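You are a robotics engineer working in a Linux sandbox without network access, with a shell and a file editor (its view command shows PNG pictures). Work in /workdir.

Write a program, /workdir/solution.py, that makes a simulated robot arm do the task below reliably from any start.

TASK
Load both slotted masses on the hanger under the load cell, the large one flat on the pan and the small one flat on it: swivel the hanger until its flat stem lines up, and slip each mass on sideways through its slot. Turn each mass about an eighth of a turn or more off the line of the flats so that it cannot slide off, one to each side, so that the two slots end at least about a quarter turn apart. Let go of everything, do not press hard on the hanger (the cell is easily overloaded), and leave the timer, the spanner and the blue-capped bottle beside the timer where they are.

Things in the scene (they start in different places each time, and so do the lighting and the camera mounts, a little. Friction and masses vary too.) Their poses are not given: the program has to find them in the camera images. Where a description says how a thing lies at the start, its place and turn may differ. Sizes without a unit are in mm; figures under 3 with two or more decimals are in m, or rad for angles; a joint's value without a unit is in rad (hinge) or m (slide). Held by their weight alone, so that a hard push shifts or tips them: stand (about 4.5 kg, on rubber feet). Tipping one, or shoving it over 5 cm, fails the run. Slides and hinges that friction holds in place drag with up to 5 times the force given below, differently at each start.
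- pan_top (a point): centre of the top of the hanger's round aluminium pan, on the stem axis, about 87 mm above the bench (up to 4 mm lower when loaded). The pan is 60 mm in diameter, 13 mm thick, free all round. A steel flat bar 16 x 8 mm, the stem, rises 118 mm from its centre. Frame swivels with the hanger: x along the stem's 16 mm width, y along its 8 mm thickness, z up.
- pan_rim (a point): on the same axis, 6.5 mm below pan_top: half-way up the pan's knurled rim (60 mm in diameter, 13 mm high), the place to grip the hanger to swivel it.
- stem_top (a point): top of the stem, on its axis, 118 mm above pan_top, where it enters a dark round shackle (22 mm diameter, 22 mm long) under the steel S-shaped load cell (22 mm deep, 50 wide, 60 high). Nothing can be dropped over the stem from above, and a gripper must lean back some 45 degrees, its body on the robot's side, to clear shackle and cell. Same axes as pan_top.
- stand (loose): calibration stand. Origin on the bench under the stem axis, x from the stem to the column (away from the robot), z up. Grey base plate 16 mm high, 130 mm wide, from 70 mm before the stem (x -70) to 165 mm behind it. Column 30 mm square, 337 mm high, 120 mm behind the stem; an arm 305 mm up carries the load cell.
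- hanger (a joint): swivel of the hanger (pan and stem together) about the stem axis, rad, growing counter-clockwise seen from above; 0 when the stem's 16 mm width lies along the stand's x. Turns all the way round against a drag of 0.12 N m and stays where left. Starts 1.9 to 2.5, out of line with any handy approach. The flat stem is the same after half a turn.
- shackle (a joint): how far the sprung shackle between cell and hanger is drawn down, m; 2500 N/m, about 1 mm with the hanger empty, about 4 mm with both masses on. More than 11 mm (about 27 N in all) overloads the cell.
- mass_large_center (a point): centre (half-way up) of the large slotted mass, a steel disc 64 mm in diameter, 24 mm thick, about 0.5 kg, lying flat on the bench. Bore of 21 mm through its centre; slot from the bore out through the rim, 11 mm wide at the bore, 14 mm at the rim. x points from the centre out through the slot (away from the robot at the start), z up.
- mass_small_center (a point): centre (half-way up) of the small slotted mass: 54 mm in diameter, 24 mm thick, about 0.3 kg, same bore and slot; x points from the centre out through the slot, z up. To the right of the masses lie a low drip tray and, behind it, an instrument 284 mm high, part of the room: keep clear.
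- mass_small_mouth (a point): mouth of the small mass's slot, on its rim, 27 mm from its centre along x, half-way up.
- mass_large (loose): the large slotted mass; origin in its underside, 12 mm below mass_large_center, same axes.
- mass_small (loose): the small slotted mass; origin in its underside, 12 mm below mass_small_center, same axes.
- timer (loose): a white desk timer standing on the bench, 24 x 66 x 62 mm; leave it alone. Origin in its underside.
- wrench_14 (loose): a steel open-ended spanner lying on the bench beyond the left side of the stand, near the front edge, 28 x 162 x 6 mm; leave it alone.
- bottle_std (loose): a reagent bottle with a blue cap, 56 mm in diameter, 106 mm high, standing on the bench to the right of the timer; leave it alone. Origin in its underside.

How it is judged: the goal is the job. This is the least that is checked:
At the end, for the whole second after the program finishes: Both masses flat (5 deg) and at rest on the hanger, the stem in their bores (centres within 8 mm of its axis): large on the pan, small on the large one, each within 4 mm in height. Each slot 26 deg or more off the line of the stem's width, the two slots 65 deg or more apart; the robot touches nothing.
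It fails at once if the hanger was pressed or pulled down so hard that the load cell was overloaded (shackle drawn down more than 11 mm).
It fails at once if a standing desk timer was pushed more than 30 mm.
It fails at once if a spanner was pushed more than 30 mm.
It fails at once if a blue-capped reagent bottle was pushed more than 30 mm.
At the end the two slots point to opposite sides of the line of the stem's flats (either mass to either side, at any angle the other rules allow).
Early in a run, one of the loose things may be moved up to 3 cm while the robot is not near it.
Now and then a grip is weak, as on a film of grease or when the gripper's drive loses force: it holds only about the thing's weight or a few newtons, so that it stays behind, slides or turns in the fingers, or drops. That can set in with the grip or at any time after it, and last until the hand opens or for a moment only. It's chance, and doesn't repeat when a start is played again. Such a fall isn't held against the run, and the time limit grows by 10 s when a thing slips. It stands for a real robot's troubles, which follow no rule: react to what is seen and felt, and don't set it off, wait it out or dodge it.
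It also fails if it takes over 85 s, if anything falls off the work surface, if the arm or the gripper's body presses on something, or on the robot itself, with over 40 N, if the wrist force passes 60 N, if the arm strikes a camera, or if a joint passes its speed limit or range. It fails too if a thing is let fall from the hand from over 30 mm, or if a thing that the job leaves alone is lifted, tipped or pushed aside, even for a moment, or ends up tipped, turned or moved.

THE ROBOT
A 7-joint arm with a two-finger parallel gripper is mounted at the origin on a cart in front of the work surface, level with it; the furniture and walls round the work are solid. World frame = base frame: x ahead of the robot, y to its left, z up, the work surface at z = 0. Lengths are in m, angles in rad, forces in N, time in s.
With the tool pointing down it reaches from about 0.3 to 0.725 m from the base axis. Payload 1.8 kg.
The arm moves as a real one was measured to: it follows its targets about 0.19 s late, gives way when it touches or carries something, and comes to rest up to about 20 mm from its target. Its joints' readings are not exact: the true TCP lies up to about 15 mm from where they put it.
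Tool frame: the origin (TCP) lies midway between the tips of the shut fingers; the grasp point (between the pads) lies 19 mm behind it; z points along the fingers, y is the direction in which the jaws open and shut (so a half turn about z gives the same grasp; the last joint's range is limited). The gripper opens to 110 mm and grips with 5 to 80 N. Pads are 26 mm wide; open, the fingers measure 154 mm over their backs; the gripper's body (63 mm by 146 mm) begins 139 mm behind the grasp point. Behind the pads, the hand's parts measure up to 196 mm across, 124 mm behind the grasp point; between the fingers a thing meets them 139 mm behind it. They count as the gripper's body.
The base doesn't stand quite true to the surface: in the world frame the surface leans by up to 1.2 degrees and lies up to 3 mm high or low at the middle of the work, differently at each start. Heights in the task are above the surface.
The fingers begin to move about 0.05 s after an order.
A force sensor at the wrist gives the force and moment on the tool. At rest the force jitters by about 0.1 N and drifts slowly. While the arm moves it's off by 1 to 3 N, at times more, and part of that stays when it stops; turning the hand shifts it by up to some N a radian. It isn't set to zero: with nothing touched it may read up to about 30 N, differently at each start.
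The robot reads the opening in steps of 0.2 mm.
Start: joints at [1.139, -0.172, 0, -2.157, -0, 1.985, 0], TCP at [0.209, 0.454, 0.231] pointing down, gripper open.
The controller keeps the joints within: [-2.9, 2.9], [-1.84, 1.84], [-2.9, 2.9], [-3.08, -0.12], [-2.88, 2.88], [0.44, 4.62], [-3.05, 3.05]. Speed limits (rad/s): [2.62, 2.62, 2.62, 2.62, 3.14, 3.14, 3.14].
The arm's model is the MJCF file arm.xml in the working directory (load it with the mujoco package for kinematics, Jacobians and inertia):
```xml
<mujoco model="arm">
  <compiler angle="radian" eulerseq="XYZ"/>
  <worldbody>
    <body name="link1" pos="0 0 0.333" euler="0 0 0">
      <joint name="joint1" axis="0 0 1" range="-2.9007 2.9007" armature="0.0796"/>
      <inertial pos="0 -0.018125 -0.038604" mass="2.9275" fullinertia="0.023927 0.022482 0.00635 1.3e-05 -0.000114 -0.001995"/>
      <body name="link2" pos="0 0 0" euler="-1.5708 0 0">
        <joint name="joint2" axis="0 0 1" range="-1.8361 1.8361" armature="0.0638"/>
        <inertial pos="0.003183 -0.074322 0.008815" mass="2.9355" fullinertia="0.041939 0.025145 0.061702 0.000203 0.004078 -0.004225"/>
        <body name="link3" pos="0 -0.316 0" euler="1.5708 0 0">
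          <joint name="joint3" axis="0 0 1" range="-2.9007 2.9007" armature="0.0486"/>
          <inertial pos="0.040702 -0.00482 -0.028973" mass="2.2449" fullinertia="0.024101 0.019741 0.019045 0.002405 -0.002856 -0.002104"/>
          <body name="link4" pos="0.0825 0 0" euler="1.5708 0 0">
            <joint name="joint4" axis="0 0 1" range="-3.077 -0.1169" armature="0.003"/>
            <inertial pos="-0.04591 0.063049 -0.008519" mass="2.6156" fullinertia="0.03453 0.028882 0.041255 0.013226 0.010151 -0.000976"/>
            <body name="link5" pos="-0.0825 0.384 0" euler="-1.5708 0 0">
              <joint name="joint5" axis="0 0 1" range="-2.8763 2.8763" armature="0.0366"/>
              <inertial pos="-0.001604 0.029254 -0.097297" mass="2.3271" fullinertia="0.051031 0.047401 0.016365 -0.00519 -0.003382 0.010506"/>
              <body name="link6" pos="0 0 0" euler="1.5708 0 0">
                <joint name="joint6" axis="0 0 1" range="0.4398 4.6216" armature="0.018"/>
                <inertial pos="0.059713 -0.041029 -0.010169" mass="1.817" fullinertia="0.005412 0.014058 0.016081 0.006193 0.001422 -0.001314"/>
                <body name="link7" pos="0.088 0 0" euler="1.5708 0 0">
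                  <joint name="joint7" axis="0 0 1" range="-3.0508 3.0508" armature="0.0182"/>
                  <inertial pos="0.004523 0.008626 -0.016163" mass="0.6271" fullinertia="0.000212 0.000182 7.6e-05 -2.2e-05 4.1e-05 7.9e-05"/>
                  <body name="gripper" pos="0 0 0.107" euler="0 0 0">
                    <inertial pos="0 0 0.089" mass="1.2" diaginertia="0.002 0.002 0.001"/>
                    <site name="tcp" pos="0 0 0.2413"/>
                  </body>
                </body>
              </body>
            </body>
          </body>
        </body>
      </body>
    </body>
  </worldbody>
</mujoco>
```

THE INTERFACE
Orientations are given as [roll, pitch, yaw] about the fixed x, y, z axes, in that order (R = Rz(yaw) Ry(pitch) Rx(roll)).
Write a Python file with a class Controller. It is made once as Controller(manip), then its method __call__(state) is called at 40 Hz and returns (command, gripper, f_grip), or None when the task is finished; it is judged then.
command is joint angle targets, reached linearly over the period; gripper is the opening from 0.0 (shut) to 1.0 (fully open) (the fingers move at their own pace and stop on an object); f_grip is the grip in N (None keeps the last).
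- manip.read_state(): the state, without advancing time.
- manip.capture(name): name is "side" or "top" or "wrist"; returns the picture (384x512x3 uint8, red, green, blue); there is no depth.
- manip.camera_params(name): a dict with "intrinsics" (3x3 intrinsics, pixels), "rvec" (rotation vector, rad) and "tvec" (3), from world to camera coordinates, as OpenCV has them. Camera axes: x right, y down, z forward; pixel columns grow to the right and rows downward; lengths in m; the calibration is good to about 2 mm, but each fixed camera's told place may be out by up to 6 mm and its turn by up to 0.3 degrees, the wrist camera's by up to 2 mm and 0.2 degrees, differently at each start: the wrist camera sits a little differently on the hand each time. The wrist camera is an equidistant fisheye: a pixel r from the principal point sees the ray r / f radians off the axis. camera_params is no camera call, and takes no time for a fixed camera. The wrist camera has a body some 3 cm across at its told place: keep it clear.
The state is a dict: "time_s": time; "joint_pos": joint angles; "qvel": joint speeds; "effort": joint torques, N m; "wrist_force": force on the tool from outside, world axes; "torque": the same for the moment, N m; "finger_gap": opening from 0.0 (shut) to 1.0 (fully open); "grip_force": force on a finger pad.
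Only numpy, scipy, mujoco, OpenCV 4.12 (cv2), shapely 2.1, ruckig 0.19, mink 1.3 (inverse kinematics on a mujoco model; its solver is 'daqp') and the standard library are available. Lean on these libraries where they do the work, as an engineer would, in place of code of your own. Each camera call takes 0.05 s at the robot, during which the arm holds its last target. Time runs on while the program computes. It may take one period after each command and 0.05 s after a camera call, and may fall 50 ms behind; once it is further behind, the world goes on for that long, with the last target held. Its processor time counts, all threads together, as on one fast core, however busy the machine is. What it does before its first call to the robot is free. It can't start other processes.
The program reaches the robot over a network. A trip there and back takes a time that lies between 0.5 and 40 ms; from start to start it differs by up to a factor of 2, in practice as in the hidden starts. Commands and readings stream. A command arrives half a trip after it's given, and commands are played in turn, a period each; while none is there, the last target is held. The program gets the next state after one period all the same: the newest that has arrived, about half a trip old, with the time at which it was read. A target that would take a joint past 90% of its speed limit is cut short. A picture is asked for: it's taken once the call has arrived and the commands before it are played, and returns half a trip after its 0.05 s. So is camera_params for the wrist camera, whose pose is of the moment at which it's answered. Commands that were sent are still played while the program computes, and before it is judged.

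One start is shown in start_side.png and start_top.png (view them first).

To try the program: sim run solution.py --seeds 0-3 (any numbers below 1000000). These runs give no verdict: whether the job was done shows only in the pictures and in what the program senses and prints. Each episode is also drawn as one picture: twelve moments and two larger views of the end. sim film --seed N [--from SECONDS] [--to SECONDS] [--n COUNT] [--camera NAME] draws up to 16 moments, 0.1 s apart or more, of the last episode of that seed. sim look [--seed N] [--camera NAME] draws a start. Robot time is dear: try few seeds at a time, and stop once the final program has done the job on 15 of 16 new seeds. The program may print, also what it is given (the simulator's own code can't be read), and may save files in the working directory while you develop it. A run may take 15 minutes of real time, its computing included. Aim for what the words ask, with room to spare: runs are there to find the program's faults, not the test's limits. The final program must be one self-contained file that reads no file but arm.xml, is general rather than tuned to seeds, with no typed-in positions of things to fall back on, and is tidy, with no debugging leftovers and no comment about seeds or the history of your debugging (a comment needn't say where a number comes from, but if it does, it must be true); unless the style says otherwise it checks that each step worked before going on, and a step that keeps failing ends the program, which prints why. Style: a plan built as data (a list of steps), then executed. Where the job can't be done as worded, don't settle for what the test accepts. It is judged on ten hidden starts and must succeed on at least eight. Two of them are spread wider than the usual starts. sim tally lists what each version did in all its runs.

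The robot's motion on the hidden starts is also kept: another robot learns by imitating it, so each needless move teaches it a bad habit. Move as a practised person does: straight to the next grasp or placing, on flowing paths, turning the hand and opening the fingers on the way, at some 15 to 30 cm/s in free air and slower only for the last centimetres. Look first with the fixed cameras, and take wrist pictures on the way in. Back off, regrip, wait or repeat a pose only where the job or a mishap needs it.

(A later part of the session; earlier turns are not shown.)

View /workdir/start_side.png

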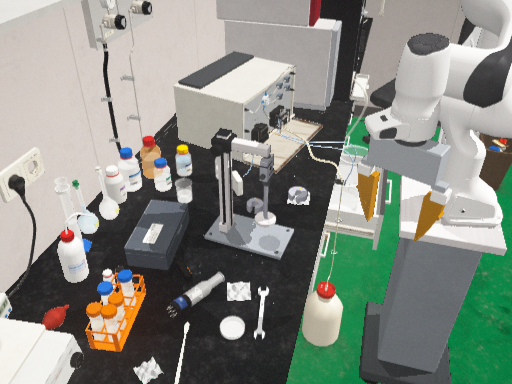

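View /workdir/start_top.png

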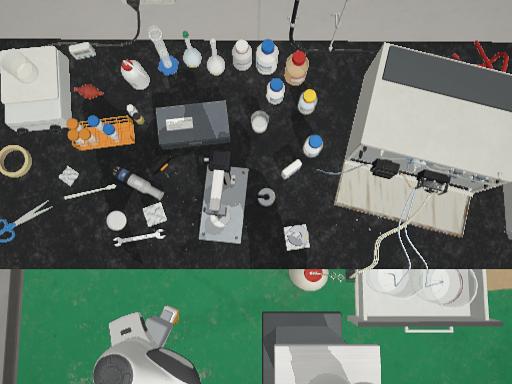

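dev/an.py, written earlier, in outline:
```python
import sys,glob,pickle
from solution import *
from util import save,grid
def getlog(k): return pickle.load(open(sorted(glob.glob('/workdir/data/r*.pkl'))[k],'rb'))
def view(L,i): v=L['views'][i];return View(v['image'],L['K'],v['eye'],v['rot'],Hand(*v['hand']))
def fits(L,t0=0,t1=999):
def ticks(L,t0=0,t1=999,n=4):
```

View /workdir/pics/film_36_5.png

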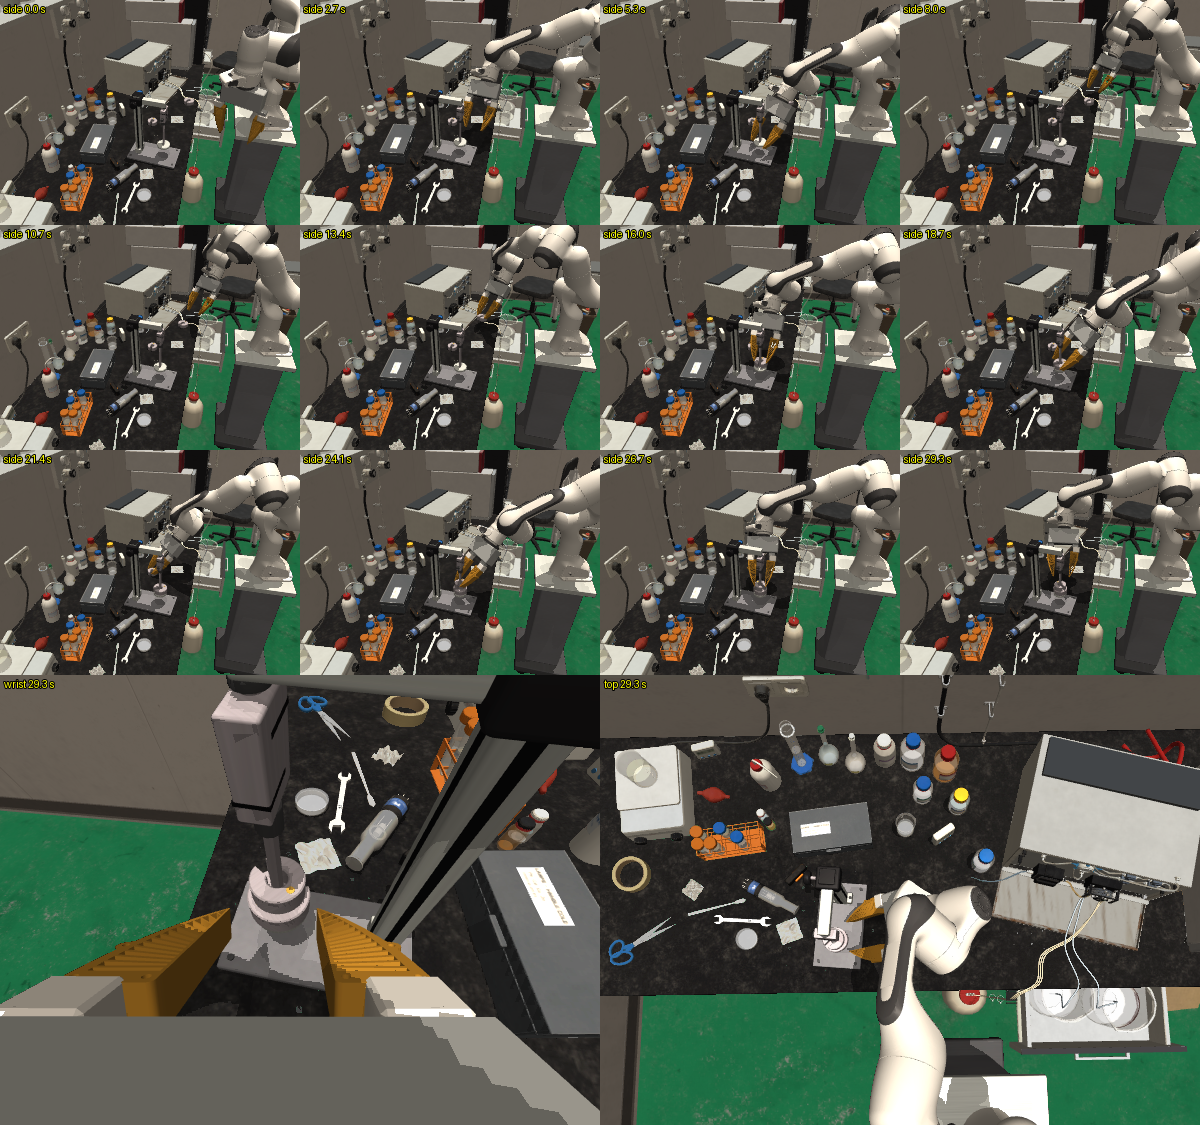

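```bash
cd /workdir; for s in 10 17 0; do sim run dev/run.py --seeds $s; done
```

```text
seed 10: ran (23.09 s, 0.3 s of it while the program computed)
  peaks (forces smoothed over 0.04 s; joint_speed as a share of its limit): {'wrist_N': 7.26, 'joint_speed': 0.71}
  printed:
    Both masses are loaded; slots off the flats, in degrees: large -54, small +46.
    data/r1799216526.25.pkl 0.0 0.3 4.0 5.9 8.3 9.5 11.0 12.4 13.5 15.9 17.1 18.7 20.0 21.1
seed 10 drawn, picture: /workdir/pics/film_37_10.png
1 run
seed 17: ran (28.92 s, 0.12 s of it while the program computed)
  peaks (forces smoothed over 0.04 s; joint_speed as a share of its limit): {'wrist_N': 8.21, 'joint_speed': 0.63}
  printed:
    Both masses are loaded; slots off the flats, in degrees: large +52, small -44.
    data/r1799216587.15.pkl 0.0 0.2 4.2 5.7 12.3 14.3 15.8 17.2 18.2 21.1 22.9 24.4 25.8 26.9
seed 17 drawn, picture: /workdir/pics/film_38_17.png
1 run
seed 0: ran (24.37 s, 0.22 s of it while the program computed)
  peaks (forces smoothed over 0.04 s; joint_speed as a share of its limit): {'wrist_N': 8.54, 'joint_speed': 0.79}
  printed:
    Both masses are loaded; slots off the flats, in degrees: large -44, small +52.
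    data/r1799216646.74.pkl 0.0 0.3 4.3 6.3 9.2 10.7 12.2 13.6 14.8 17.0 18.3 19.9 21.3 22.3
seed 0 drawn, picture: /workdir/pics/film_39_0.png
1 run
```

View /workdir/pics/film_38_17.png

```bash
cd /workdir; for s in 15 18 21 23; do sim run dev/run.py --seeds $s; done; sim tally | tail -3
```

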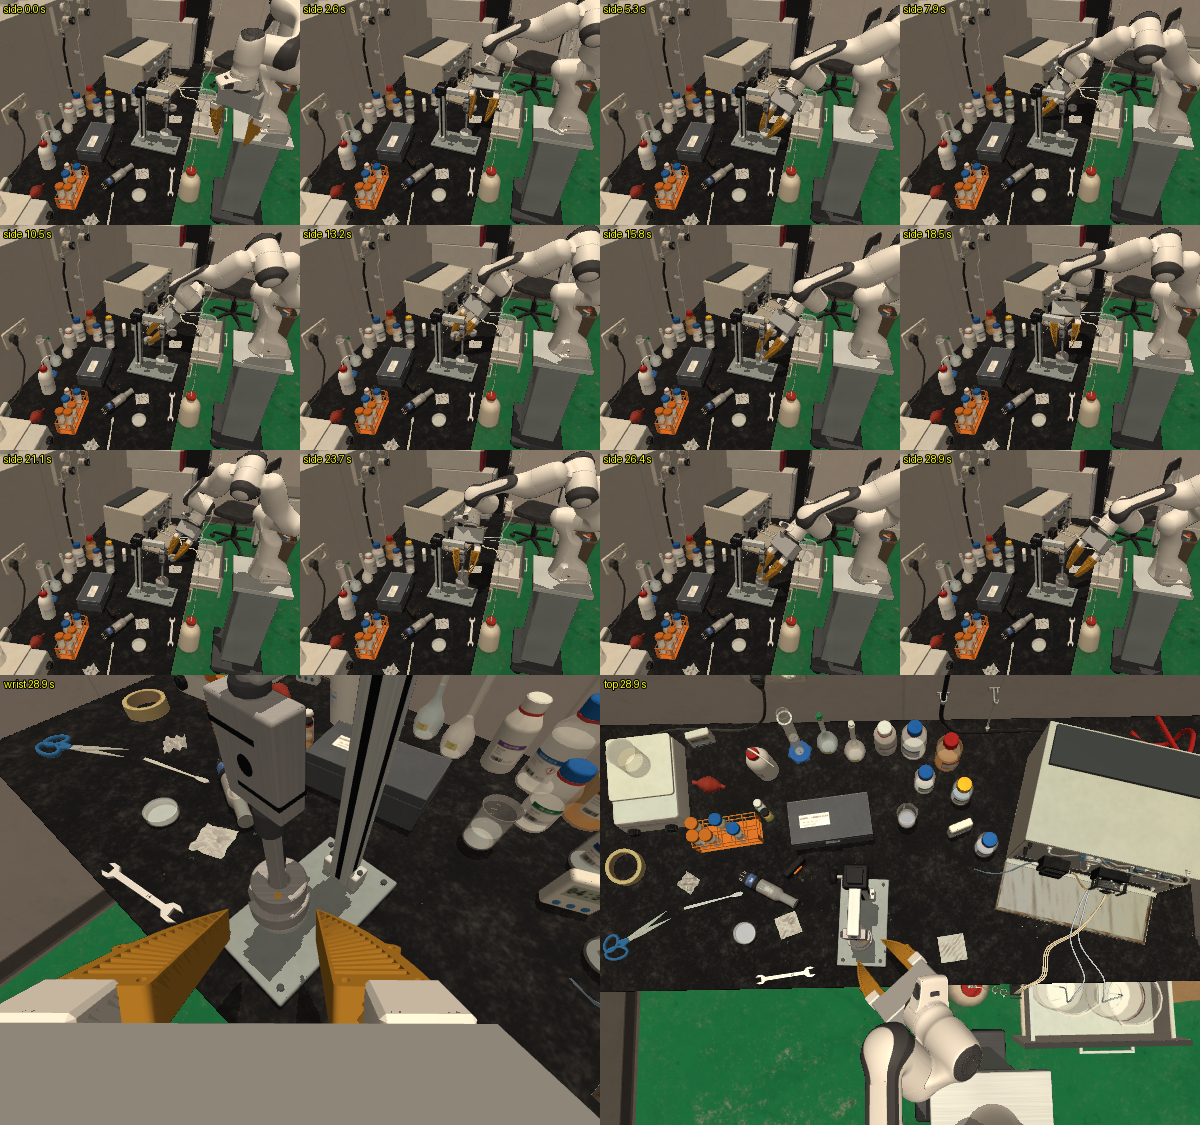

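```text
seed 15: ran (28.88 s, 0.24 s of it while the program computed)
  peaks (forces smoothed over 0.04 s; joint_speed as a share of its limit): {'wrist_N': 9.45, 'joint_speed': 0.73}
  printed:
    Both masses are loaded; slots off the flats, in degrees: large -52, small +46.
    data/r1799216738.13.pkl 0.0 0.3 4.5 6.4 9.0 10.4 12.0 13.3 14.4 21.8 23.0 24.5 25.9 26.9
seed 15 drawn, picture: /workdir/pics/film_40_15.png
1 run
seed 18: ran (31.93 s, 0.17 s of it while the program computed)
  peaks (forces smoothed over 0.04 s; joint_speed as a share of its limit): {'wrist_N': 7.89, 'joint_speed': 0.79}
  printed:
    Both masses are loaded; slots off the flats, in degrees: large -46, small +49.
    data/r1799216818.97.pkl 0.0 0.2 4.2 6.4 14.4 16.4 18.0 19.4 20.4 23.6 25.8 27.4 28.8 29.9
seed 18 drawn, picture: /workdir/pics/film_41_18.png
1 run
seed 21: ran (32.81 s, 0.17 s of it while the program computed)
  peaks (forces smoothed over 0.04 s; joint_speed as a share of its limit): {'wrist_N': 8.05, 'joint_speed': 0.61}
  printed:
    5.6 s, swivel the hanger: the stem lags by 22 degrees
    Both masses are loaded; slots off the flats, in degrees: large +51, small -47.
    data/r1799216886.78.pkl 0.0 0.2 4.0 5.6 5.7 8.0 8.9 12.1 13.9 15.5 16.8 17.9 25.4 26.8 28.4 29.8 30.8
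seed 21 drawn, picture: /workdir/pics/film_42_21.png
1 run
seed 23: ran (38.0 s, 0.11 s of it while the program computed)
  peaks (forces smoothed over 0.04 s; joint_speed as a share of its limit): {'wrist_N': 17.49, 'joint_speed': 0.61}
  printed:
    18.9 s, set down the large mass: the large mass is not on its seat
    21.6 s, line up the large mass: the hand met something, with 15 N
    22.5 s, line up the large mass: the hand met something, with 16 N
    33.2 s, set down the large mass: the large mass is not on its seat
    36.0 s, line up the large mass: the hand met something, with 16 N
    36.5 s, line up the large mass: the hand met something, with 15 N
    Giving up: 'line up the large mass' failed 4 times.
    data/r1799216980.53.pkl 0.0 0.2 4.0 5.8 12.9 14.3 15.9 17.3 18.9 19.3 20.8 21.6 22.5 25.9 27.4 28.8 30.4 31.8 33.2 33.6 35.1 36.0
seed 23 drawn, picture: /workdir/pics/film_43_23.png
1 run
version 6, dev/run.py: 3 runs, on seeds 1-3; peak wrist force 8 N, highest fall 1 mm, largest shift of a thing to be left alone 0 mm
version 7, dev/run.py: 11 runs, on seeds 0,3-6,10,15,17-18,21,23; peak wrist force 18 N, highest fall 2 mm, largest shift of a thing to be left alone 0 mm
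The program as it stands hasn't run.
```

```bash
cd /workdir/dev; python -c "
from an import *
L=getlog(-1);print(L['steps']);fits(L,12,38);ticks(L,15,23,4)
idx=[i for i,v in enumerate(L['views']) if 16<v['t']<23];print(idx);pics(L,idx[:8],n=4)
L=getlog(-2);fits(L,0,12);ticks(L,3,9,4)"
```

View /tmp/z0.png

```text
[(0.0083, 'survey the bench'), (0.2167, 'grip the pan'), (3.9667, 'swivel the hanger'), (5.8083, 'pick the large mass'), (12.8833, 'line up the large mass'), (14.35, 'slip on the large mass'), (15.9, 'twist the large mass'), (17.275, 'set down the large mass'), (18.8917, 'RECOVER set down the large mass'), (19.3083, 'pick the large mass'), (20.775, 'line up the large mass'), (21.65, 'RECOVER line up the large mass'), (22.5167, 'RECOVER line up the large mass'), (25.8583, 'pick the large mass'), (27.3583, 'line up the large mass'), (28.8167, 'slip on the large mass'), (30.3917, 'twist the large mass'), (31.7667, 'set down the large mass'), (33.2083, 'RECOVER set down the large mass'), (33.625, 'pick the large mass'), (35.0667, 'line up the large mass'), (35.9917, 'RECOVER line up the large mass')]
10 12.17 pick the lar large [620.6 104.8   5.2] [82.2 -1.2 -0.4]  bore:0.8 rim:0.8 slot:0.9 dot:1.0 
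11 12.88 pick the lar large [621.3 105.2   4.1] [82.4 -2.1 -0.1]  bore:0.5 rim:0.8 slot:1.0 dot:1.0 
12 14.35 line up the  large [521.2 303.7  99.4] [79.2 -1.9  0.5]  bore:0.3 rim:0.8 slot:0.6 dot:1.0 inhand [-15.6   0.1   6.2]
12 14.35 line up the  stand [532.7 372.1   2.7] [-9.5 -1.1 -0.6 79.4]  cell f:0.9 pan:0.9 plate:1.0 stem:0.9 stem f:0.7 rel [70.9  2.7] tw -0.2
13 14.75 slip on the  large [519.7 316.1  97.7] [79.1 -2.1  1. ]  bore:0.3 rim:0.7 slot:0.8 dot:1.0 inhand [-15.9   0.2   6.3]
13 14.75 slip on the  stand [532.3 372.4   3.1] [-9.5 -1.1 -0.6 79.7]  cell:0.7 cell f:1.0 pan:1.0 plate:1.0 stem:1.0 stem f:0.9 rel [59.2 -0.4] tw -0.6
14 15.12 slip on the  large [523.7 339.7  98.2] [79.9 -2.1  0.7]  bore:0.4 rim:0.6 slot:0.8 dot:1.0 inhand [-15.9   0.1   6.2]
14 15.12 slip on the  stand [533.  372.9   3.1] [-9.6 -1.1 -0.7 80.6]  cell:0.9 cell f:1.0 pan:1.0 plate:1.0 stem:1.0 rel [36.  -1.8] tw -0.7
15 15.51 slip on the  large [529.9 365.1  97.9] [80.4 -2.2  0.8]  bore:0.5 rim:0.7 slot:0.7 dot:1.0 inhand [-15.9   0.1   6.3]
15 15.51 slip on the  stand [533.  372.8   3.9] [-9.5 -1.1 -0.7 80.8]  cell:1.0 cell f:1.0 plate:1.0 stem:0.9 rel [ 9.8 -0.3] tw -0.3
16 15.90 slip on the  large [532.6 375.5  98.5] [80.8 -2.4  0.8]  bore:0.2 rim:0.8 slot:0.9 dot:1.0 inhand [-15.9  -0.    6.3]
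16 15.90 slip on the  stand [533.  372.9   4.5] [-9.6 -1.1 -0.7 80.6]  cell:0.9 cell f:1.0 pan:0.4 plate:1.0 stem:0.9 rel [-0.8  0.7] tw 0.2
17 17.27 twist the la large [531.  374.8  97. ] [130.2  -2.5  -1.1]  bore:0.5 rim:0.8 slot:0.5 dot:1.0 inhand [-15.7   0.2   6.3]
17 17.27 twist the la stand [534.5 371.5   8.6] [-11.1  -1.8  -0.9  82.5]  cell:1.0 cell f:0.5 plate:0.5 stem:0.8 rel [-1.8 -1.3] tw 47.7
18 18.89 set down the stand [535.3 371.2   9.5] [-11.9  -2.2  -1.3  83. ]  cell:1.0 cell f:0.8 plate:0.6 stem:0.9 
18 18.89 set down the large [532.9 375.7  84.6] [129.7  -2.6  -1. ]  bore:0.3 rim:0.8 slot:0.4 dot:1.0 
19 19.31 RECOVER set  stand [535.7 371.2   9.6] [-12.   -2.3  -1.4  83.2]  cell:1.0 cell f:0.8 plate:0.6 stem:0.8 
19 19.31 RECOVER set  large [532.1 374.2  90.2] [131.3  -0.1   0.4] S bore:0.3 rim:0.6 slot:0.8 dot:1.0 
20 19.61 pick the lar large [531.9 375.3  89.4] [131.8  -0.6   0.5]  bore:0.6 rim:0.6 slot:0.8 dot:1.0 
21 20.38 pick the lar large [530.3 375.8  86. ] [131.6  -1.2   0.4]  bore:0.8 rim:0.8 slot:0.8 dot:1.0 
22 22.04 RECOVER line large [528.  362.5 110. ] [103.1   0.5   0.7]  bore:0.3 rim:0.8 slot:0.6 dot:1.0 inhand [-16.1  -0.8   8.2]
23 22.91 RECOVER line large [532.7 248.6  87.4] [87.9 -0.7  1.7]  bore:0.5 rim:0.5 slot:0.9 dot:1.0 inhand [-16.3  -0.7   8.1]
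24 25.86 RECOVER line large [541.7 203.    1.3] [79.1 -0.8  0.4] S bore:1.0 rim:1.0 slot:0.9 dot:1.0 
25 25.98 pick the lar large [541.7 202.6   1.6] [79.  -1.5  0.6] S bore:1.0 rim:1.0 slot:0.9 dot:1.0 
26 26.44 pick the lar large [541.  202.8   2.8] [79.2 -2.2  0.6]  bore:0.9 rim:0.9 slot:1.0 dot:1.0 
27 26.69 pick the lar large [541.  202.9   3.2] [79.2 -2.7  0.7]  bore:0.9 rim:0.9 slot:0.9 dot:1.0 
28 27.36 pick the lar large [541.6 202.6   3.9] [78.8 -2.9  0.8]  bore:0.6 rim:0.9 slot:1.0 dot:1.0 
29 28.43 line up the  large [525.3 291.9 100.8] [83.2 -2.9  1. ]  bore:0.3 rim:0.8 slot:0.9 dot:1.0 inhand [-15.2   0.4   3.8]
29 28.43 line up the  stand [530.8 365.6  11.9] [-12.2  -2.2  -0.6  84.3]  cell f:0.8 pan:0.2 plate:0.2 stem:0.9 stem f:0.3 rel [77.   4.7] tw -1.1
29 28.43 line up the  stand [529.3 363.2   1.5] [-7.6 -1.3 -0.6 83.3] S cell:0.9 cell f:0.9 pan:1.0 plate:1.0 stem:1.0 stem f:0.7 rel [73.3  5.7] tw -0.1
30 28.82 line up the  large [522.7 307.   98.8] [82.9 -2.9  1.3]  bore:0.3 rim:0.7 slot:0.7 dot:1.0 inhand [-15.2   0.5   3.9]
30 28.82 line up the  stand [529.1 364.5   2.4] [-7.5 -1.2 -0.6 83. ]  cell:0.7 cell f:0.9 pan:1.0 plate:1.0 stem:1.0 stem f:1.0 rel [59.7  2. ] tw -0.1
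31 29.22 slip on the  large [520.9 310.1  96. ] [83.  -3.3  1.3]  bore:0.3 rim:0.7 slot:0.8 dot:1.0 inhand [-15.4   0.4   4. ]
31 29.22 slip on the  stand [529.  364.5   2.6] [-7.5 -1.1 -0.6 83. ]  cell f:1.0 pan:0.9 plate:1.0 stem:0.9 stem f:1.0 rel [56.7 -0.2] tw -0.0
32 29.61 slip on the  large [523.1 333.2  97.4] [83.1 -3.2  1.3]  bore:0.3 rim:0.7 slot:0.6 dot:1.0 inhand [-15.5   0.4   4. ]
32 29.61 slip on the  stand [529.3 364.5   2.8] [-7.7 -1.1 -0.7 83.4]  cell:1.0 cell f:0.9 pan:1.0 plate:1.0 stem:0.9 rel [33.6 -1. ] tw -0.2
33 30.00 slip on the  large [527.4 358.   97.5] [83.2 -3.3  1.4]  bore:0.4 rim:0.8 slot:0.6 dot:1.0 inhand [-15.5   0.3   4. ]
33 30.00 slip on the  stand [529.4 364.3   3.6] [-7.6 -1.2 -0.7 83.2]  cell:1.0 cell f:1.0 plate:1.0 stem:0.9 rel [8.2 0.1] tw 0.1
34 30.39 slip on the  large [528.9 367.2  98.2] [83.1 -3.3  1.3]  bore:0.4 rim:0.8 slot:0.9 dot:1.0 inhand [-15.6   0.1   4. ]
34 30.39 slip on the  stand [529.3 364.4   4.3] [-7.7 -1.1 -0.7 82.8]  cell:0.9 cell f:1.0 plate:1.0 stem:0.9 rel [-1.   0.7] tw 0.2
35 31.77 twist the la large [528.  366.1  96.7] [132.2  -3.6  -1.2]  bore:0.4 rim:0.8 slot:0.5 dot:1.0 inhand [-15.3   0.5   4.1]
35 31.77 twist the la stand [530.3 362.9   8.7] [-9.1 -1.9 -0.8 81.4]  cell:0.9 cell f:0.6 plate:0.7 stem:0.4 rel [-1.  -0.6] tw 50.8
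36 33.21 set down the stand [531.4 363.1   9.3] [-9.7 -2.2 -1.2 84.3]  cell:1.0 cell f:0.8 plate:0.5 stem:0.9 
36 33.21 set down the large [528.7 366.6  86.1] [132.4  -3.5  -1.3]  bore:0.4 rim:0.7 slot:0.4 dot:1.0 
37 33.62 RECOVER set  stand [532.4 362.9   9.4] [-10.   -2.3  -1.5  84.7]  cell:1.0 cell f:0.8 plate:0.7 stem:0.8 
37 33.62 RECOVER set  large [528.  366.2  88.6] [133.3  -0.3   0.3] S bore:0.5 rim:0.7 slot:0.9 dot:1.0 
38 33.90 pick the lar large [527.8 367.7  87.7] [132.5  -0.7   0.7]  rim:0.6 slot:0.2 dot:1.0 
39 34.67 pick the lar large [526.4 367.9  85.1] [134.6  -1.1   0.5]  bore:0.8 rim:0.8 slot:0.7 dot:1.0 
40 36.38 RECOVER line large [526.2 349.9 110.7] [103.2   1.    0.9]  bore:0.4 rim:0.8 slot:0.7 dot:1.0 inhand [-16.6  -0.6   7.1]
15.03 slip on th [523.  337.  111.4  39.7] err [-0.8  2.1  0.2  0.1] F [ 0.2 -2.4 -0.5] gap 57.3 gf 60
15.19 slip on th [525.3 348.4 111.3  39.7] err [-0.5  2.1 -0.   0. ] F [ 0.1 -1.4 -0.4] gap 57.3 gf 60
15.29 slip on th [526.7 355.2 111.4  39.9] err [-0.6  1.8  0.1  0. ] F [-0.1 -0.9 -0.8] gap 57.3 gf 60
15.39 slip on th [528.6 361.4 111.3  40.3] err [-0.1  1.3 -0.   0. ] F [-0.4 -1.   0.2] gap 57.3 gf 60
15.56 slip on th [530.8 369.8 111.   40.4] err [ 0.3  0.8 -0.3 -0. ] F [ 0.5 -0.6  0.5] gap 57.3 gf 60
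15.66 slip on th [531.4 373.4 111.   40.4] err [ 0.3  0.9 -0.5 -0. ] F [ 0.2 -0.7 -0.6] gap 57.3 gf 60
15.76 slip on th [531.9 375.1 111.4  40.6] err [ 0.4  0.3 -0.4  0. ] F [ 0.1 -0.9 -0.2] gap 57.3 gf 60
15.93 twist the  [532.3 375.3 111.7  40.7] err [ 0.5 -0.7 -0.4 -0. ] F [ 0.2 -1.2 -0.3] gap 57.3 gf 60
16.02 twist the  [532.2 375.3 111.7  40.7] err [ 0.4 -0.6 -0.5 -0.1] F [ 0.3 -1.3 -0.6] gap 57.3 gf 60
16.12 twist the  [532.2 375.4 112.1  41.3] err [ 0.4 -0.5 -0.4 -0.1] F [ 0.4 -1.4 -0.1] gap 57.3 gf 60
16.23 twist the  [531.9 375.9 112.3  43.3] err [ 0.1  0.1 -0.5  0.2] F [ 0.3 -0.6 -0.5] gap 57.3 gf 60
16.32 twist the  [531.7 375.6 112.2  46.7] err [-0.  -0.1 -0.6  0.6] F [ 0.3 -0.8 -0.8] gap 57.3 gf 60
16.43 twist the  [531.6 374.7 112.1  51.4] err [-0.2 -1.1 -0.7  1. ] F [-0.4 -1.2 -0.8] gap 57.3 gf 60
16.52 twist the  [531.  373.7 112.1  57.1] err [-0.7 -1.9 -0.6  1.3] F [ 0.5 -1.5 -1.1] gap 57.3 gf 60
16.62 twist the  [530.7 374.2 113.5  63.4] err [-0.9 -1.3  0.7  1.5] F [ 0.5 -1.  -0.5] gap 57.3 gf 60
16.73 twist the  [530.4 374.9 114.6  69.8] err [-1.1 -0.5  1.8  1.6] F [ 0.6 -1.6 -1.2] gap 57.3 gf 60
16.82 twist the  [530.3 375.4 114.6  75.9] err [-1.2  0.1  1.8  1.5] F [ 1.6 -1.6 -0.2] gap 57.3 gf 60
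16.93 twist the  [530.5 375.1 113.5  81.2] err [-0.8 -0.1  0.7  1.3] F [ 0.6 -1.   0.2] gap 57.3 gf 60
17.02 twist the  [530.6 375.  112.1  85.4] err [-0.7 -0.1 -0.7  1. ] F [ 0.8 -0.9 -0.1] gap 57.3 gf 60
17.12 twist the  [530.7 374.8 110.8  88.3] err [-0.6 -0.3 -2.   0.6] F [ 0.5 -1.2  0. ] gap 57.3 gf 60
17.30 set down t [531.1 374.  110.   90.4] err [-0.2 -1.  -2.8  0.1] F [ 0.6 -0.7 -0.2] gap 57.3 gf 60
17.40 set down t [531.5 373.6 110.2  90.5] err [ 0.1 -1.4 -2.8  0.1] F [ 0.7 -0.6 -0.3] gap 57.3 gf 60
17.50 set down t [532.2 373.5 110.7  90.5] err [ 0.4 -1.3 -3.   0. ] F [ 0.5 -1.1 -0.3] gap 57.3 gf 60
17.60 set down t [532.6 373.  110.6  90.5] err [ 0.4 -1.5 -2.5 -0. ] F [ 0.9 -1.1  0.4] gap 57.3 gf 60
17.70 set down t [532.3 373.  108.9  90.4] err [-0.  -1.4 -1.5 -0. ] F [ 0.4 -0.6  0.2] gap 57.3 gf 60
17.80 set down t [532.3 373.3 106.6  90.5] err [-0.  -1.1 -0.7 -0. ] F [ 0.6 -0.6 -0.1] gap 57.3 gf 60
17.90 set down t [532.4 373.6 104.7  90.5] err [ 0.1 -0.9 -0.3 -0. ] F [ 0.3 -0.9 -0.8] gap 57.3 gf 60
18.00 set down t [532.4 373.8 103.9  90.5] err [ 0.1 -0.7 -0.   0. ] F [ 0.6 -0.8 -0.6] gap 57.3 gf 60
18.10 set down t [532.4 373.9 103.8  90.5] err [ 0.1 -0.6  0.1  0. ] F [ 0.3 -0.9 -0.1] gap 57.3 gf 60
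18.20 set down t [532.4 373.9 103.8  90.5] err [ 0.1 -0.6  0.1  0. ] F [ 0.3 -0.9 -0.2] gap 57.3 gf 60
18.30 set down t [532.4 374.  103.8  90.5] err [ 0.1 -0.5  0.4  0. ] F [ 0.4 -1.  -0.2] gap 57.3 gf 60
18.40 set down t [532.1 374.4 103.   90.5] err [-0.2 -0.1  0.7  0. ] F [ 0.1 -0.8  0.1] gap 57.3 gf 60
18.50 set down t [532.2 374.5 101.2  90.5] err [-0.1  0.1  0.3  0. ] F [-0.1 -0.7  0.3] gap 57.3 gf 60
18.60 set down t [532.3 375.  100.1  90.5] err [ 0.   0.5  0.6 -0. ] F [ 0.4 -1.1  1. ] gap 57.3 gf 60
18.70 set down t [532.5 375.  100.2  90.4] err [ 0.2  0.5 -0.  -0. ] F [ 0.1 -1.   1.6] gap 57.3 gf 60
18.80 set down t [533.  375.  101.3  90.4] err [ 0.7  0.5  1.1 -0.1] F [ 0.1 -1.   4.6] gap 74.2 gf 0
18.97 RECOVER se [533.4 374.7 101.6  90.4] err [ 1.1  0.2  1.5 -0.1] F [ 0.5 -0.9  5.4] gap 81.7 gf 0
19.07 RECOVER se [533.3 374.7 101.6  90.4] err [ 1.1  0.2  1.4 -0.1] F [ 0.3 -0.8  5. ] gap 82.1 gf 0
19.17 RECOVER se [533.3 374.7 101.6  90.4] err [ 1.   0.3  1.4 -0.1] F [ 0.4 -0.9  5.1] gap 82.1 gf 0
19.33 pick the l [533.3 374.8 101.6  90.4] err [ 1.   0.3  1.4 -0.1] F [ 0.   0.1 -0.1] gap 82.1 gf 0
19.43 pick the l [533.3 374.8 101.6  90.4] err [ 1.   0.3  1.  -0.1] F [ 0.1  0.2 -0.1] gap 82.1 gf 0
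19.53 pick the l [532.  374.3 103.4  91.1] err [-0.2  0.1 -1.3 -0.1] F [ 0.2  0.  -0.2] gap 82.1 gf 0
19.71 pick the l [531.5 374.6 103.8  91.3] err [-0.8  0.4 -1.3 -0. ] F [ 0.1  0.  -0.2] gap 82.1 gf 0
19.81 pick the l [531.  374.7 103.   91.3] err [-1.1  0.  -0.7  0. ] F [ 0.1 -0.1  0.1] gap 82.1 gf 0
19.91 pick the l [530.5 374.9 101.3  91.3] err [-1.5 -0.3 -0.6  0.1] F [0.1 0.3 0.1] gap 82.1 gf 0
20.01 pick the l [530.6 374.7 100.7  91.3] err [-1.4 -0.7 -0.7  0. ] F [0. 0. 0.] gap 82.1 gf 0
20.11 pick the l [530.6 374.6 100.7  91.3] err [-1.3 -0.8 -0.7  0. ] F [-0.4  0.1  0.1] gap 77.2 gf 0
20.21 pick the l [531.1 374.5 100.8  91.2] err [-0.9 -0.9 -0.6 -0. ] F [ 0.4 -0.1  0.1] gap 56.6 gf 60
20.31 pick the l [531.1 374.5 100.8  91.2] err [ 0. -0. -0. -0.] F [ 0.  -0.1 -0.2] gap 56.4 gf 60
20.48 pick the l [529.9 372.9  99.6  91. ] err [-1.2 -1.5 -1.4 -0.2] F [1.5 1.2 1.2] gap 56.4 gf 60
20.57 pick the l [531.3 374.1 104.3  91.1] err [ 0.2 -0.4  0.2 -0.2] F [ 0.1  0.5 -4. ] gap 56.4 gf 60
20.68 pick the l [532.4 374.2 108.8  91.2] err [ 1.3 -0.3  0.2 -0. ] F [ 0.  -0.3 -4.3] gap 56.4 gf 60
20.77 line up th [532.2 374.7 109.6  91.3] err [ 1.1  0.3 -0.1  0.1] F [-0.4  0.2 -4.9] gap 56.4 gf 60
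20.88 line up th [532.1 374.8 109.6  91.3] err [ 1.   0.4 -0.1  0.1] F [-0.3 -0.1 -5.1] gap 56.4 gf 60
20.98 line up th [532.  374.7 109.5  91.3] err [ 0.9  0.2 -0.2  0.1] F [-0.1 -0.2 -5. ] gap 56.4 gf 60
21.07 line up th [531.7 374.5 109.3  91.3] err [ 0.6  0.  -0.5  0.1] F [-0.   0.  -5.3] gap 56.4 gf 60
21.18 line up th [531.2 373.8 109.   91. ] err [ 0.2 -0.3 -0.8  0.1] F [-0.   0.5 -5.3] gap 56.4 gf 60
21.27 line up th [531.7 372.2 108.9  89.5] err [ 0.8 -0.1 -1.1 -0.1] F [ 0.8  1.8 -6.3] gap 56.4 gf 60
21.38 line up th [532.9 370.8 110.1  86.6] err [ 2.3  2.  -0.5 -0.5] F [ 1.7  2.3 -6.3] gap 56.4 gf 60
21.48 line up th [532.4 370.1 112.5  82.5] err [ 2.2  6.6  1.2 -0.8] F [ 2.4  6.2 -6.6] gap 56.4 gf 60
21.57 line up th [530.9 369.6 115.5  77.4] err [ 1.4 13.2  3.2 -0.8] F [ 3.3  8.7 -9.1] gap 56.4 gf 60
21.68 RECOVER li [529.3 369.3 119.2  71.6] err [ 0.4 19.8  5.9 -1.6] F [ 4.3 11.9 -9.7] gap 56.4 gf 60
21.77 RECOVER li [526.9 367.4 122.1  65.9] err [-1.9 20.   8.6 -5.8] F [ 5.3 12.3 -9.4] gap 56.4 gf 60
21.88 RECOVER li [525.  364.2 122.9  63.5] err [-2.6 29.4  7.5  1. ] F [ 3.8 12.3 -8.9] gap 56.4 gf 60
21.98 RECOVER li [530.  354.7 125.2  62.9] err [ 2.3 19.9  9.8  0.4] F [0.4 0.5 0.6] gap 56.4 gf 60
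22.14 RECOVER li [532.5 336.7 121.1  62.3] err [ 4.8  2.2  5.7 -0.2] F [ -3.7 -11.7   3.4] gap 56.4 gf 60
22.24 RECOVER li [531.9 317.2 116.3  60.5] err [  3.7 -11.   -0.2  -0.8] F [ -3.6 -11.    2.1] gap 56.4 gf 60
22.34 RECOVER li [530.4 294.2 114.1  57.5] err [  0.9 -18.2  -4.8  -1.1] F [ -2.9 -11.9   1.7] gap 56.4 gf 60
22.44 RECOVER li [530.  274.  115.8  54. ] err [ -1.2 -18.1  -6.3  -1.2] F [ -3.9 -12.3   2.5] gap 56.4 gf 60
22.54 RECOVER li [531.1 259.6 116.1  50.9] err [ -1.5 -16.1  -6.1  -1.5] F [ -6.8 -13.9   4.4] gap 56.4 gf 60
22.64 RECOVER li [532.5 249.4 109.3  48.3] err [ -0.4 -22.1 -11.9  -3.3] F [ -5.9 -13.1   3.1] gap 56.4 gf 60
22.74 RECOVER li [532.5 245.2 102.3  47.5] err [-2.3 -4.1 -2.2 -0.3] F [ -5.3 -13.7   0.6] gap 56.4 gf 60
22.84 RECOVER li [532.9 248.  102.8  47.8] err [-1.9 -1.2 -1.7 -0. ] F [-0.   0.1  0.2] gap 56.4 gf 60
[17, 18, 19, 20, 21, 22, 23]
 0  2.52 grip the pan stand [573.  256.3   0.9] [-10.2  -1.2   0.9 119.4] S cell:0.7 cell f:1.0 pan:0.9 plate:1.0 stem:0.9 stem f:0.0 
 1  3.12 grip the pan stand [573.9 256.9   0.9] [-10.1  -1.6   0.7 118.9]  cell f:0.9 pan:0.8 plate:1.0 stem:0.9 stem f:0.3 
 2  3.40 grip the pan stand [573.2 258.9  -1.9] [-10.1  -2.1   0.6 121.1]  cell f:0.9 pan:0.6 plate:1.0 stem:1.0 stem f:1.0 
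 3  5.52 swivel the h stand [573.1 258.4   2.4] [-10.3  -1.6   0.2  91.8]  cell f:0.6 pan:0.5 plate:1.0 stem:0.4 stem f:0.5 
 4  6.65 grip the pan stand [573.1 256.9   1. ] [-10.1  -1.4   0.9  77.1] S cell:0.9 cell f:1.0 pan:0.9 plate:1.0 stem:1.0 
 5  7.14 grip the pan stand [573.3 256.8   1.5] [-10.   -1.4   0.8  77.6]  cell f:1.0 pan:0.9 plate:1.0 stem:1.0 stem f:0.7 
 6  7.42 grip the pan stand [573.1 256.7   1.9] [-10.   -1.5   0.8  77.3]  cell f:0.9 pan:0.7 plate:1.0 stem:1.0 stem f:0.7 
 7  8.54 swivel the h stand [572.9 256.7   3.2] [-9.9 -1.4  0.9 78.2]  cell f:1.0 pan:0.6 plate:1.0 stem:1.0 stem f:0.7 
 8 10.62 pick the lar large [467.1 -99.2   5.1] [91.7 -0.3  0.4] S bore:1.0 rim:0.9 slot:1.0 dot:1.0 
 9 11.18 pick the lar large [467.  -98.8   6. ] [91.6 -0.5  0.8]  bore:1.0 rim:0.9 slot:1.0 dot:1.0 
10 11.42 pick the lar large [467.3 -98.3   6. ] [91.6 -0.6  1. ]  bore:1.0 rim:1.0 slot:0.9 dot:1.0 
 3.00 grip the p [570.5 220.6 105.2  86.9] err [1.9 9.9 1.7 1.2] F [ 0.6  0.2 -1.3] gap 78.0 gf 0
 3.17 grip the p [572.1 233.1  90.8  89. ] err [-1.2  6.7 -3.4  0.6] F [ 0.9  0.6 -1.5] gap 78.0 gf 0
 3.27 grip the p [571.5 238.8  86.7  89.1] err [-2.2  3.9 -3.3  0.7] F [ 0.7 -0.5 -0.6] gap 78.0 gf 0
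 3.42 grip the p [574.2 252.4  81.3  88.6] err [-0.4  2.2 -1.5  0.2] F [ 0.3 -0.5 -0.7] gap 78.0 gf 0
 3.52 grip the p [574.1 260.   77.7  88.5] err [-0.7  2.4 -1.3  0.1] F [-0.5  0.3 -1.3] gap 78.0 gf 0
 3.62 grip the p [573.4 265.   74.7  88.5] err [-1.2  2.  -1.1  0.2] F [-0.1  0.4 -1.3] gap 78.0 gf 0
 3.73 grip the p [573.1 266.9  73.   88.6] err [-1.2  1.1 -0.8  0.2] F [0. 0. 0.] gap 78.0 gf 0
 3.83 grip the p [573.1 266.8  73.   88.6] err [-1.1  0.7 -0.5  0.2] F [ 0.1 -0.8  0.3] gap 71.3 gf 0
 3.92 grip the p [573.5 266.6  73.1  88.5] err [-0.7  0.5 -0.5  0.2] F [ 2.1 -0.2 -0. ] gap 55.2 gf 60
 4.03 swivel the [573.5 266.6  73.1  88.5] err [ 0.  0.  0. -0.] F [ 2.5 -0.  -0.2] gap 55.2 gf 60
 4.12 swivel the [573.9 266.6  73.   88.5] err [ 0.4  0.  -0.1 -0. ] F [ 1.8 -0.8  0.1] gap 55.2 gf 60
 4.22 swivel the [574.2 266.7  72.7  88. ] err [ 0.7  0.2 -0.4  0. ] F [ 1.1 -0.6  0.7] gap 55.2 gf 60
 4.33 swivel the [574.7 267.   72.2  86.3] err [ 1.   0.5 -0.9  0. ] F [ 1.  -0.9  1.6] gap 55.2 gf 60
 4.42 swivel the [575.1 267.1  72.3  83.1] err [ 1.3  0.6 -0.8 -0.2] F [ 0.2 -1.3  2.2] gap 55.2 gf 60
 4.53 swivel the [575.7 267.2  72.4  78.4] err [ 1.5  0.9 -0.7 -0.4] F [ 0.7 -3.2  2.2] gap 55.2 gf 60
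 4.62 swivel the [576.3 267.3  72.5  72.6] err [ 1.7  1.1 -0.6 -0.7] F [-0.6 -1.3  1.9] gap 55.2 gf 60
 4.72 swivel the [577.  267.3  72.6  66.4] err [ 1.9  1.2 -0.5 -0.9] F [-1.3 -1.5  1.2] gap 55.2 gf 60
 4.83 swivel the [577.7 267.1  72.7  60.1] err [ 2.2  1.2 -0.4 -0.9] F [-0.5 -3.1  2.4] gap 55.2 gf 60
 4.92 swivel the [578.2 266.7  73.1  54.5] err [ 2.3  0.9 -0.1 -0.7] F [-1.2 -0.8  2.4] gap 55.2 gf 60
 5.03 swivel the [578.6 266.3  73.5  49.9] err [ 2.3  0.7  0.3 -0.4] F [-0.2 -1.2  2.2] gap 55.2 gf 60
 5.12 swivel the [578.8 266.   73.8  46.7] err [ 2.2  0.4  0.6 -0. ] F [0.4 0.  1.5] gap 55.2 gf 60
 5.22 swivel the [578.8 265.8  74.1  45. ] err [2.1 0.3 0.9 0.5] F [ 0.8 -0.7  0.2] gap 55.2 gf 60
 5.33 swivel the [578.9 265.8  74.2  44.4] err [2.1 0.3 1.  0.8] F [ 1.  -0.6  0.1] gap 55.2 gf 60
 5.42 swivel the [578.9 265.8  74.3  44.4] err [2.1 0.3 1.1 1. ] F [ 1.1 -0.5  0.3] gap 55.2 gf 60
 5.59 RECOVER sw [578.9 265.8  74.2  44.3] err [2.1 0.3 1.  0.9] F [ 0.3 -0.5  0.4] gap 74.0 gf 0
 5.69 RECOVER sw [578.8 265.7  74.2  44.2] err [2.  0.2 1.  0.8] F [ 0.4 -0.5  0.6] gap 77.5 gf 0
 5.79 grip the p [577.9 265.5  73.5  43.7] err [1.1 0.  0.3 0.3] F [ 0.6 -0.7 -0.4] gap 77.9 gf 0
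 5.89 grip the p [576.5 265.3  72.7  43.5] err [-0.3 -0.2 -0.5  0.1] F [ 0.1 -0.5 -0.6] gap 78.0 gf 0
 5.99 grip the p [575.5 263.8  73.   43.9] err [-1.  -0.6 -0.7 -0.1] F [-1.1  0.2 -0.8] gap 78.0 gf 0
 6.09 grip the p [573.6 259.6  75.5  46.3] err [-1.7 -0.8 -0.4  0.4] F [-2.1  1.5 -0.6] gap 78.0 gf 0
 6.19 grip the p [571.4 250.7  80.4  50.4] err [-1.6 -2.1  0.5  1. ] F [-2.1  2.8 -0.5] gap 78.0 gf 0
 6.29 grip the p [568.3 238.4  86.7  55.7] err [-1.6 -4.   1.4  1.4] F [-2.5  0.4 -0.3] gap 78.0 gf 0
 6.39 grip the p [565.3 226.1  94.2  61.4] err [-1.2 -4.3  2.6  1.5] F [-2.1  0.7 -0.6] gap 78.0 gf 0
 6.49 grip the p [562.3 215.7 101.4  66.8] err [-0.6 -2.9  3.5  1.3] F [-0.6 -1.   0.4] gap 78.0 gf 0
 6.59 grip the p [558.5 205.1 108.9  72.8] err [-0.3  0.6  3.6  0.7] F [0. 0. 0.] gap 78.0 gf 0
 6.75 grip the p [556.3 202.2 109.9  74.8] err [-1.2  2.1  2.2  0.5] F [-1.7 -0.9  0.1] gap 78.0 gf 0
 6.85 grip the p [556.8 206.9 107.2  75.2] err [-1.7  4.   0.8  0.2] F [-2.2 -1.5  0.5] gap 78.0 gf 0
 6.95 grip the p [559.8 217.4 101.3  75.1] err [-1.7  5.2 -1.   0.1] F [-2.   1.2 -1.6] gap 78.0 gf 0
 7.05 grip the p [562.3 224.   96.9  75. ] err [-1.6  4.3 -1.9 -0. ] F [-1.   1.3 -1.9] gap 78.0 gf 0
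 7.22 grip the p [565.8 230.8  92.8  74.8] err [-0.5  2.5 -1.6 -0.2] F [-1.5  0.8 -0.5] gap 78.0 gf 0
 7.32 grip the p [568.2 238.3  89.3  74.8] err [-0.2  1.9 -1.  -0.2] F [-0.6 -1.2 -1.5] gap 78.0 gf 0
 7.47 grip the p [572.6 253.3  82.7  74.8] err [ 0.4  3.  -0.8 -0.2] F [-1.6 -0.3 -0.5] gap 78.0 gf 0
 7.58 grip the p [574.1 260.5  78.9  74.9] err [-0.   3.2 -1.1 -0.1] F [-0.8  0.7 -0.5] gap 78.0 gf 0
 7.67 grip the p [574.6 263.4  77.3  74.9] err [-0.5  1.9 -0.6 -0.1] F [-1.5  0.6 -0.3] gap 78.0 gf 0
 7.78 grip the p [575.  263.   77.2  74.9] err [-0.4  0.2 -0.2 -0.1] F [-0.1 -0.3  0. ] gap 78.0 gf 0
 7.88 grip the p [575.1 262.7  77.2  74.9] err [-0.3 -0.1 -0.2 -0.1] F [-0.1 -0.2  0. ] gap 63.8 gf 0
 7.97 swivel the [575.1 262.7  77.2  74.9] err [0. 0. 0. 0.] F [-0.  -0.1 -0.2] gap 55.0 gf 60
 8.07 swivel the [575.  262.7  77.1  74.9] err [-0.1 -0.  -0.  -0. ] F [ 0.4 -0.1 -0.1] gap 55.0 gf 60
 8.18 swivel the [575.2 262.7  77.2  74.7] err [ 0.1 -0.1  0.  -0.1] F [ 0.2  0.2 -0.1] gap 55.0 gf 60
 8.28 swivel the [575.2 262.7  77.   74.1] err [ 0.  -0.  -0.2  0. ] F [ 0.6 -0.2  0. ] gap 55.0 gf 60
 8.38 swivel the [575.3 262.7  77.1  73.9] err [ 0.2  0.  -0.1  0.3] F [ 0.9 -0.8 -0. ] gap 55.0 gf 60
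 8.47 swivel the [575.4 262.7  77.1  73.9] err [ 0.2 -0.  -0.1  0.3] F [ 0.7 -0.7 -0. ] gap 55.0 gf 60
 8.70 swivel the [575.4 262.7  77.1  73.9] err [ 0.2 -0.  -0.1  0.3] F [ 0.  -0.6 -0.3] gap 77.3 gf 0
 8.80 swivel the [575.4 262.3  77.2  73.8] err [ 0.4  0.  -0.1  0.3] F [-0.   0.7 -0.6] gap 77.9 gf 0
 8.90 swivel the [574.6 254.1  77.5  73.3] err [ 1.2 -2.6 -0.9 -0.2] F [-0.2  1.1 -0.4] gap 78.0 gf 0
 9.00 pick the l [570.6 237.3  79.4  73. ] err [ 1.  -6.7 -1.7 -0.5] F [ 0.7  0.3 -0.2] gap 79.1 gf 0
```

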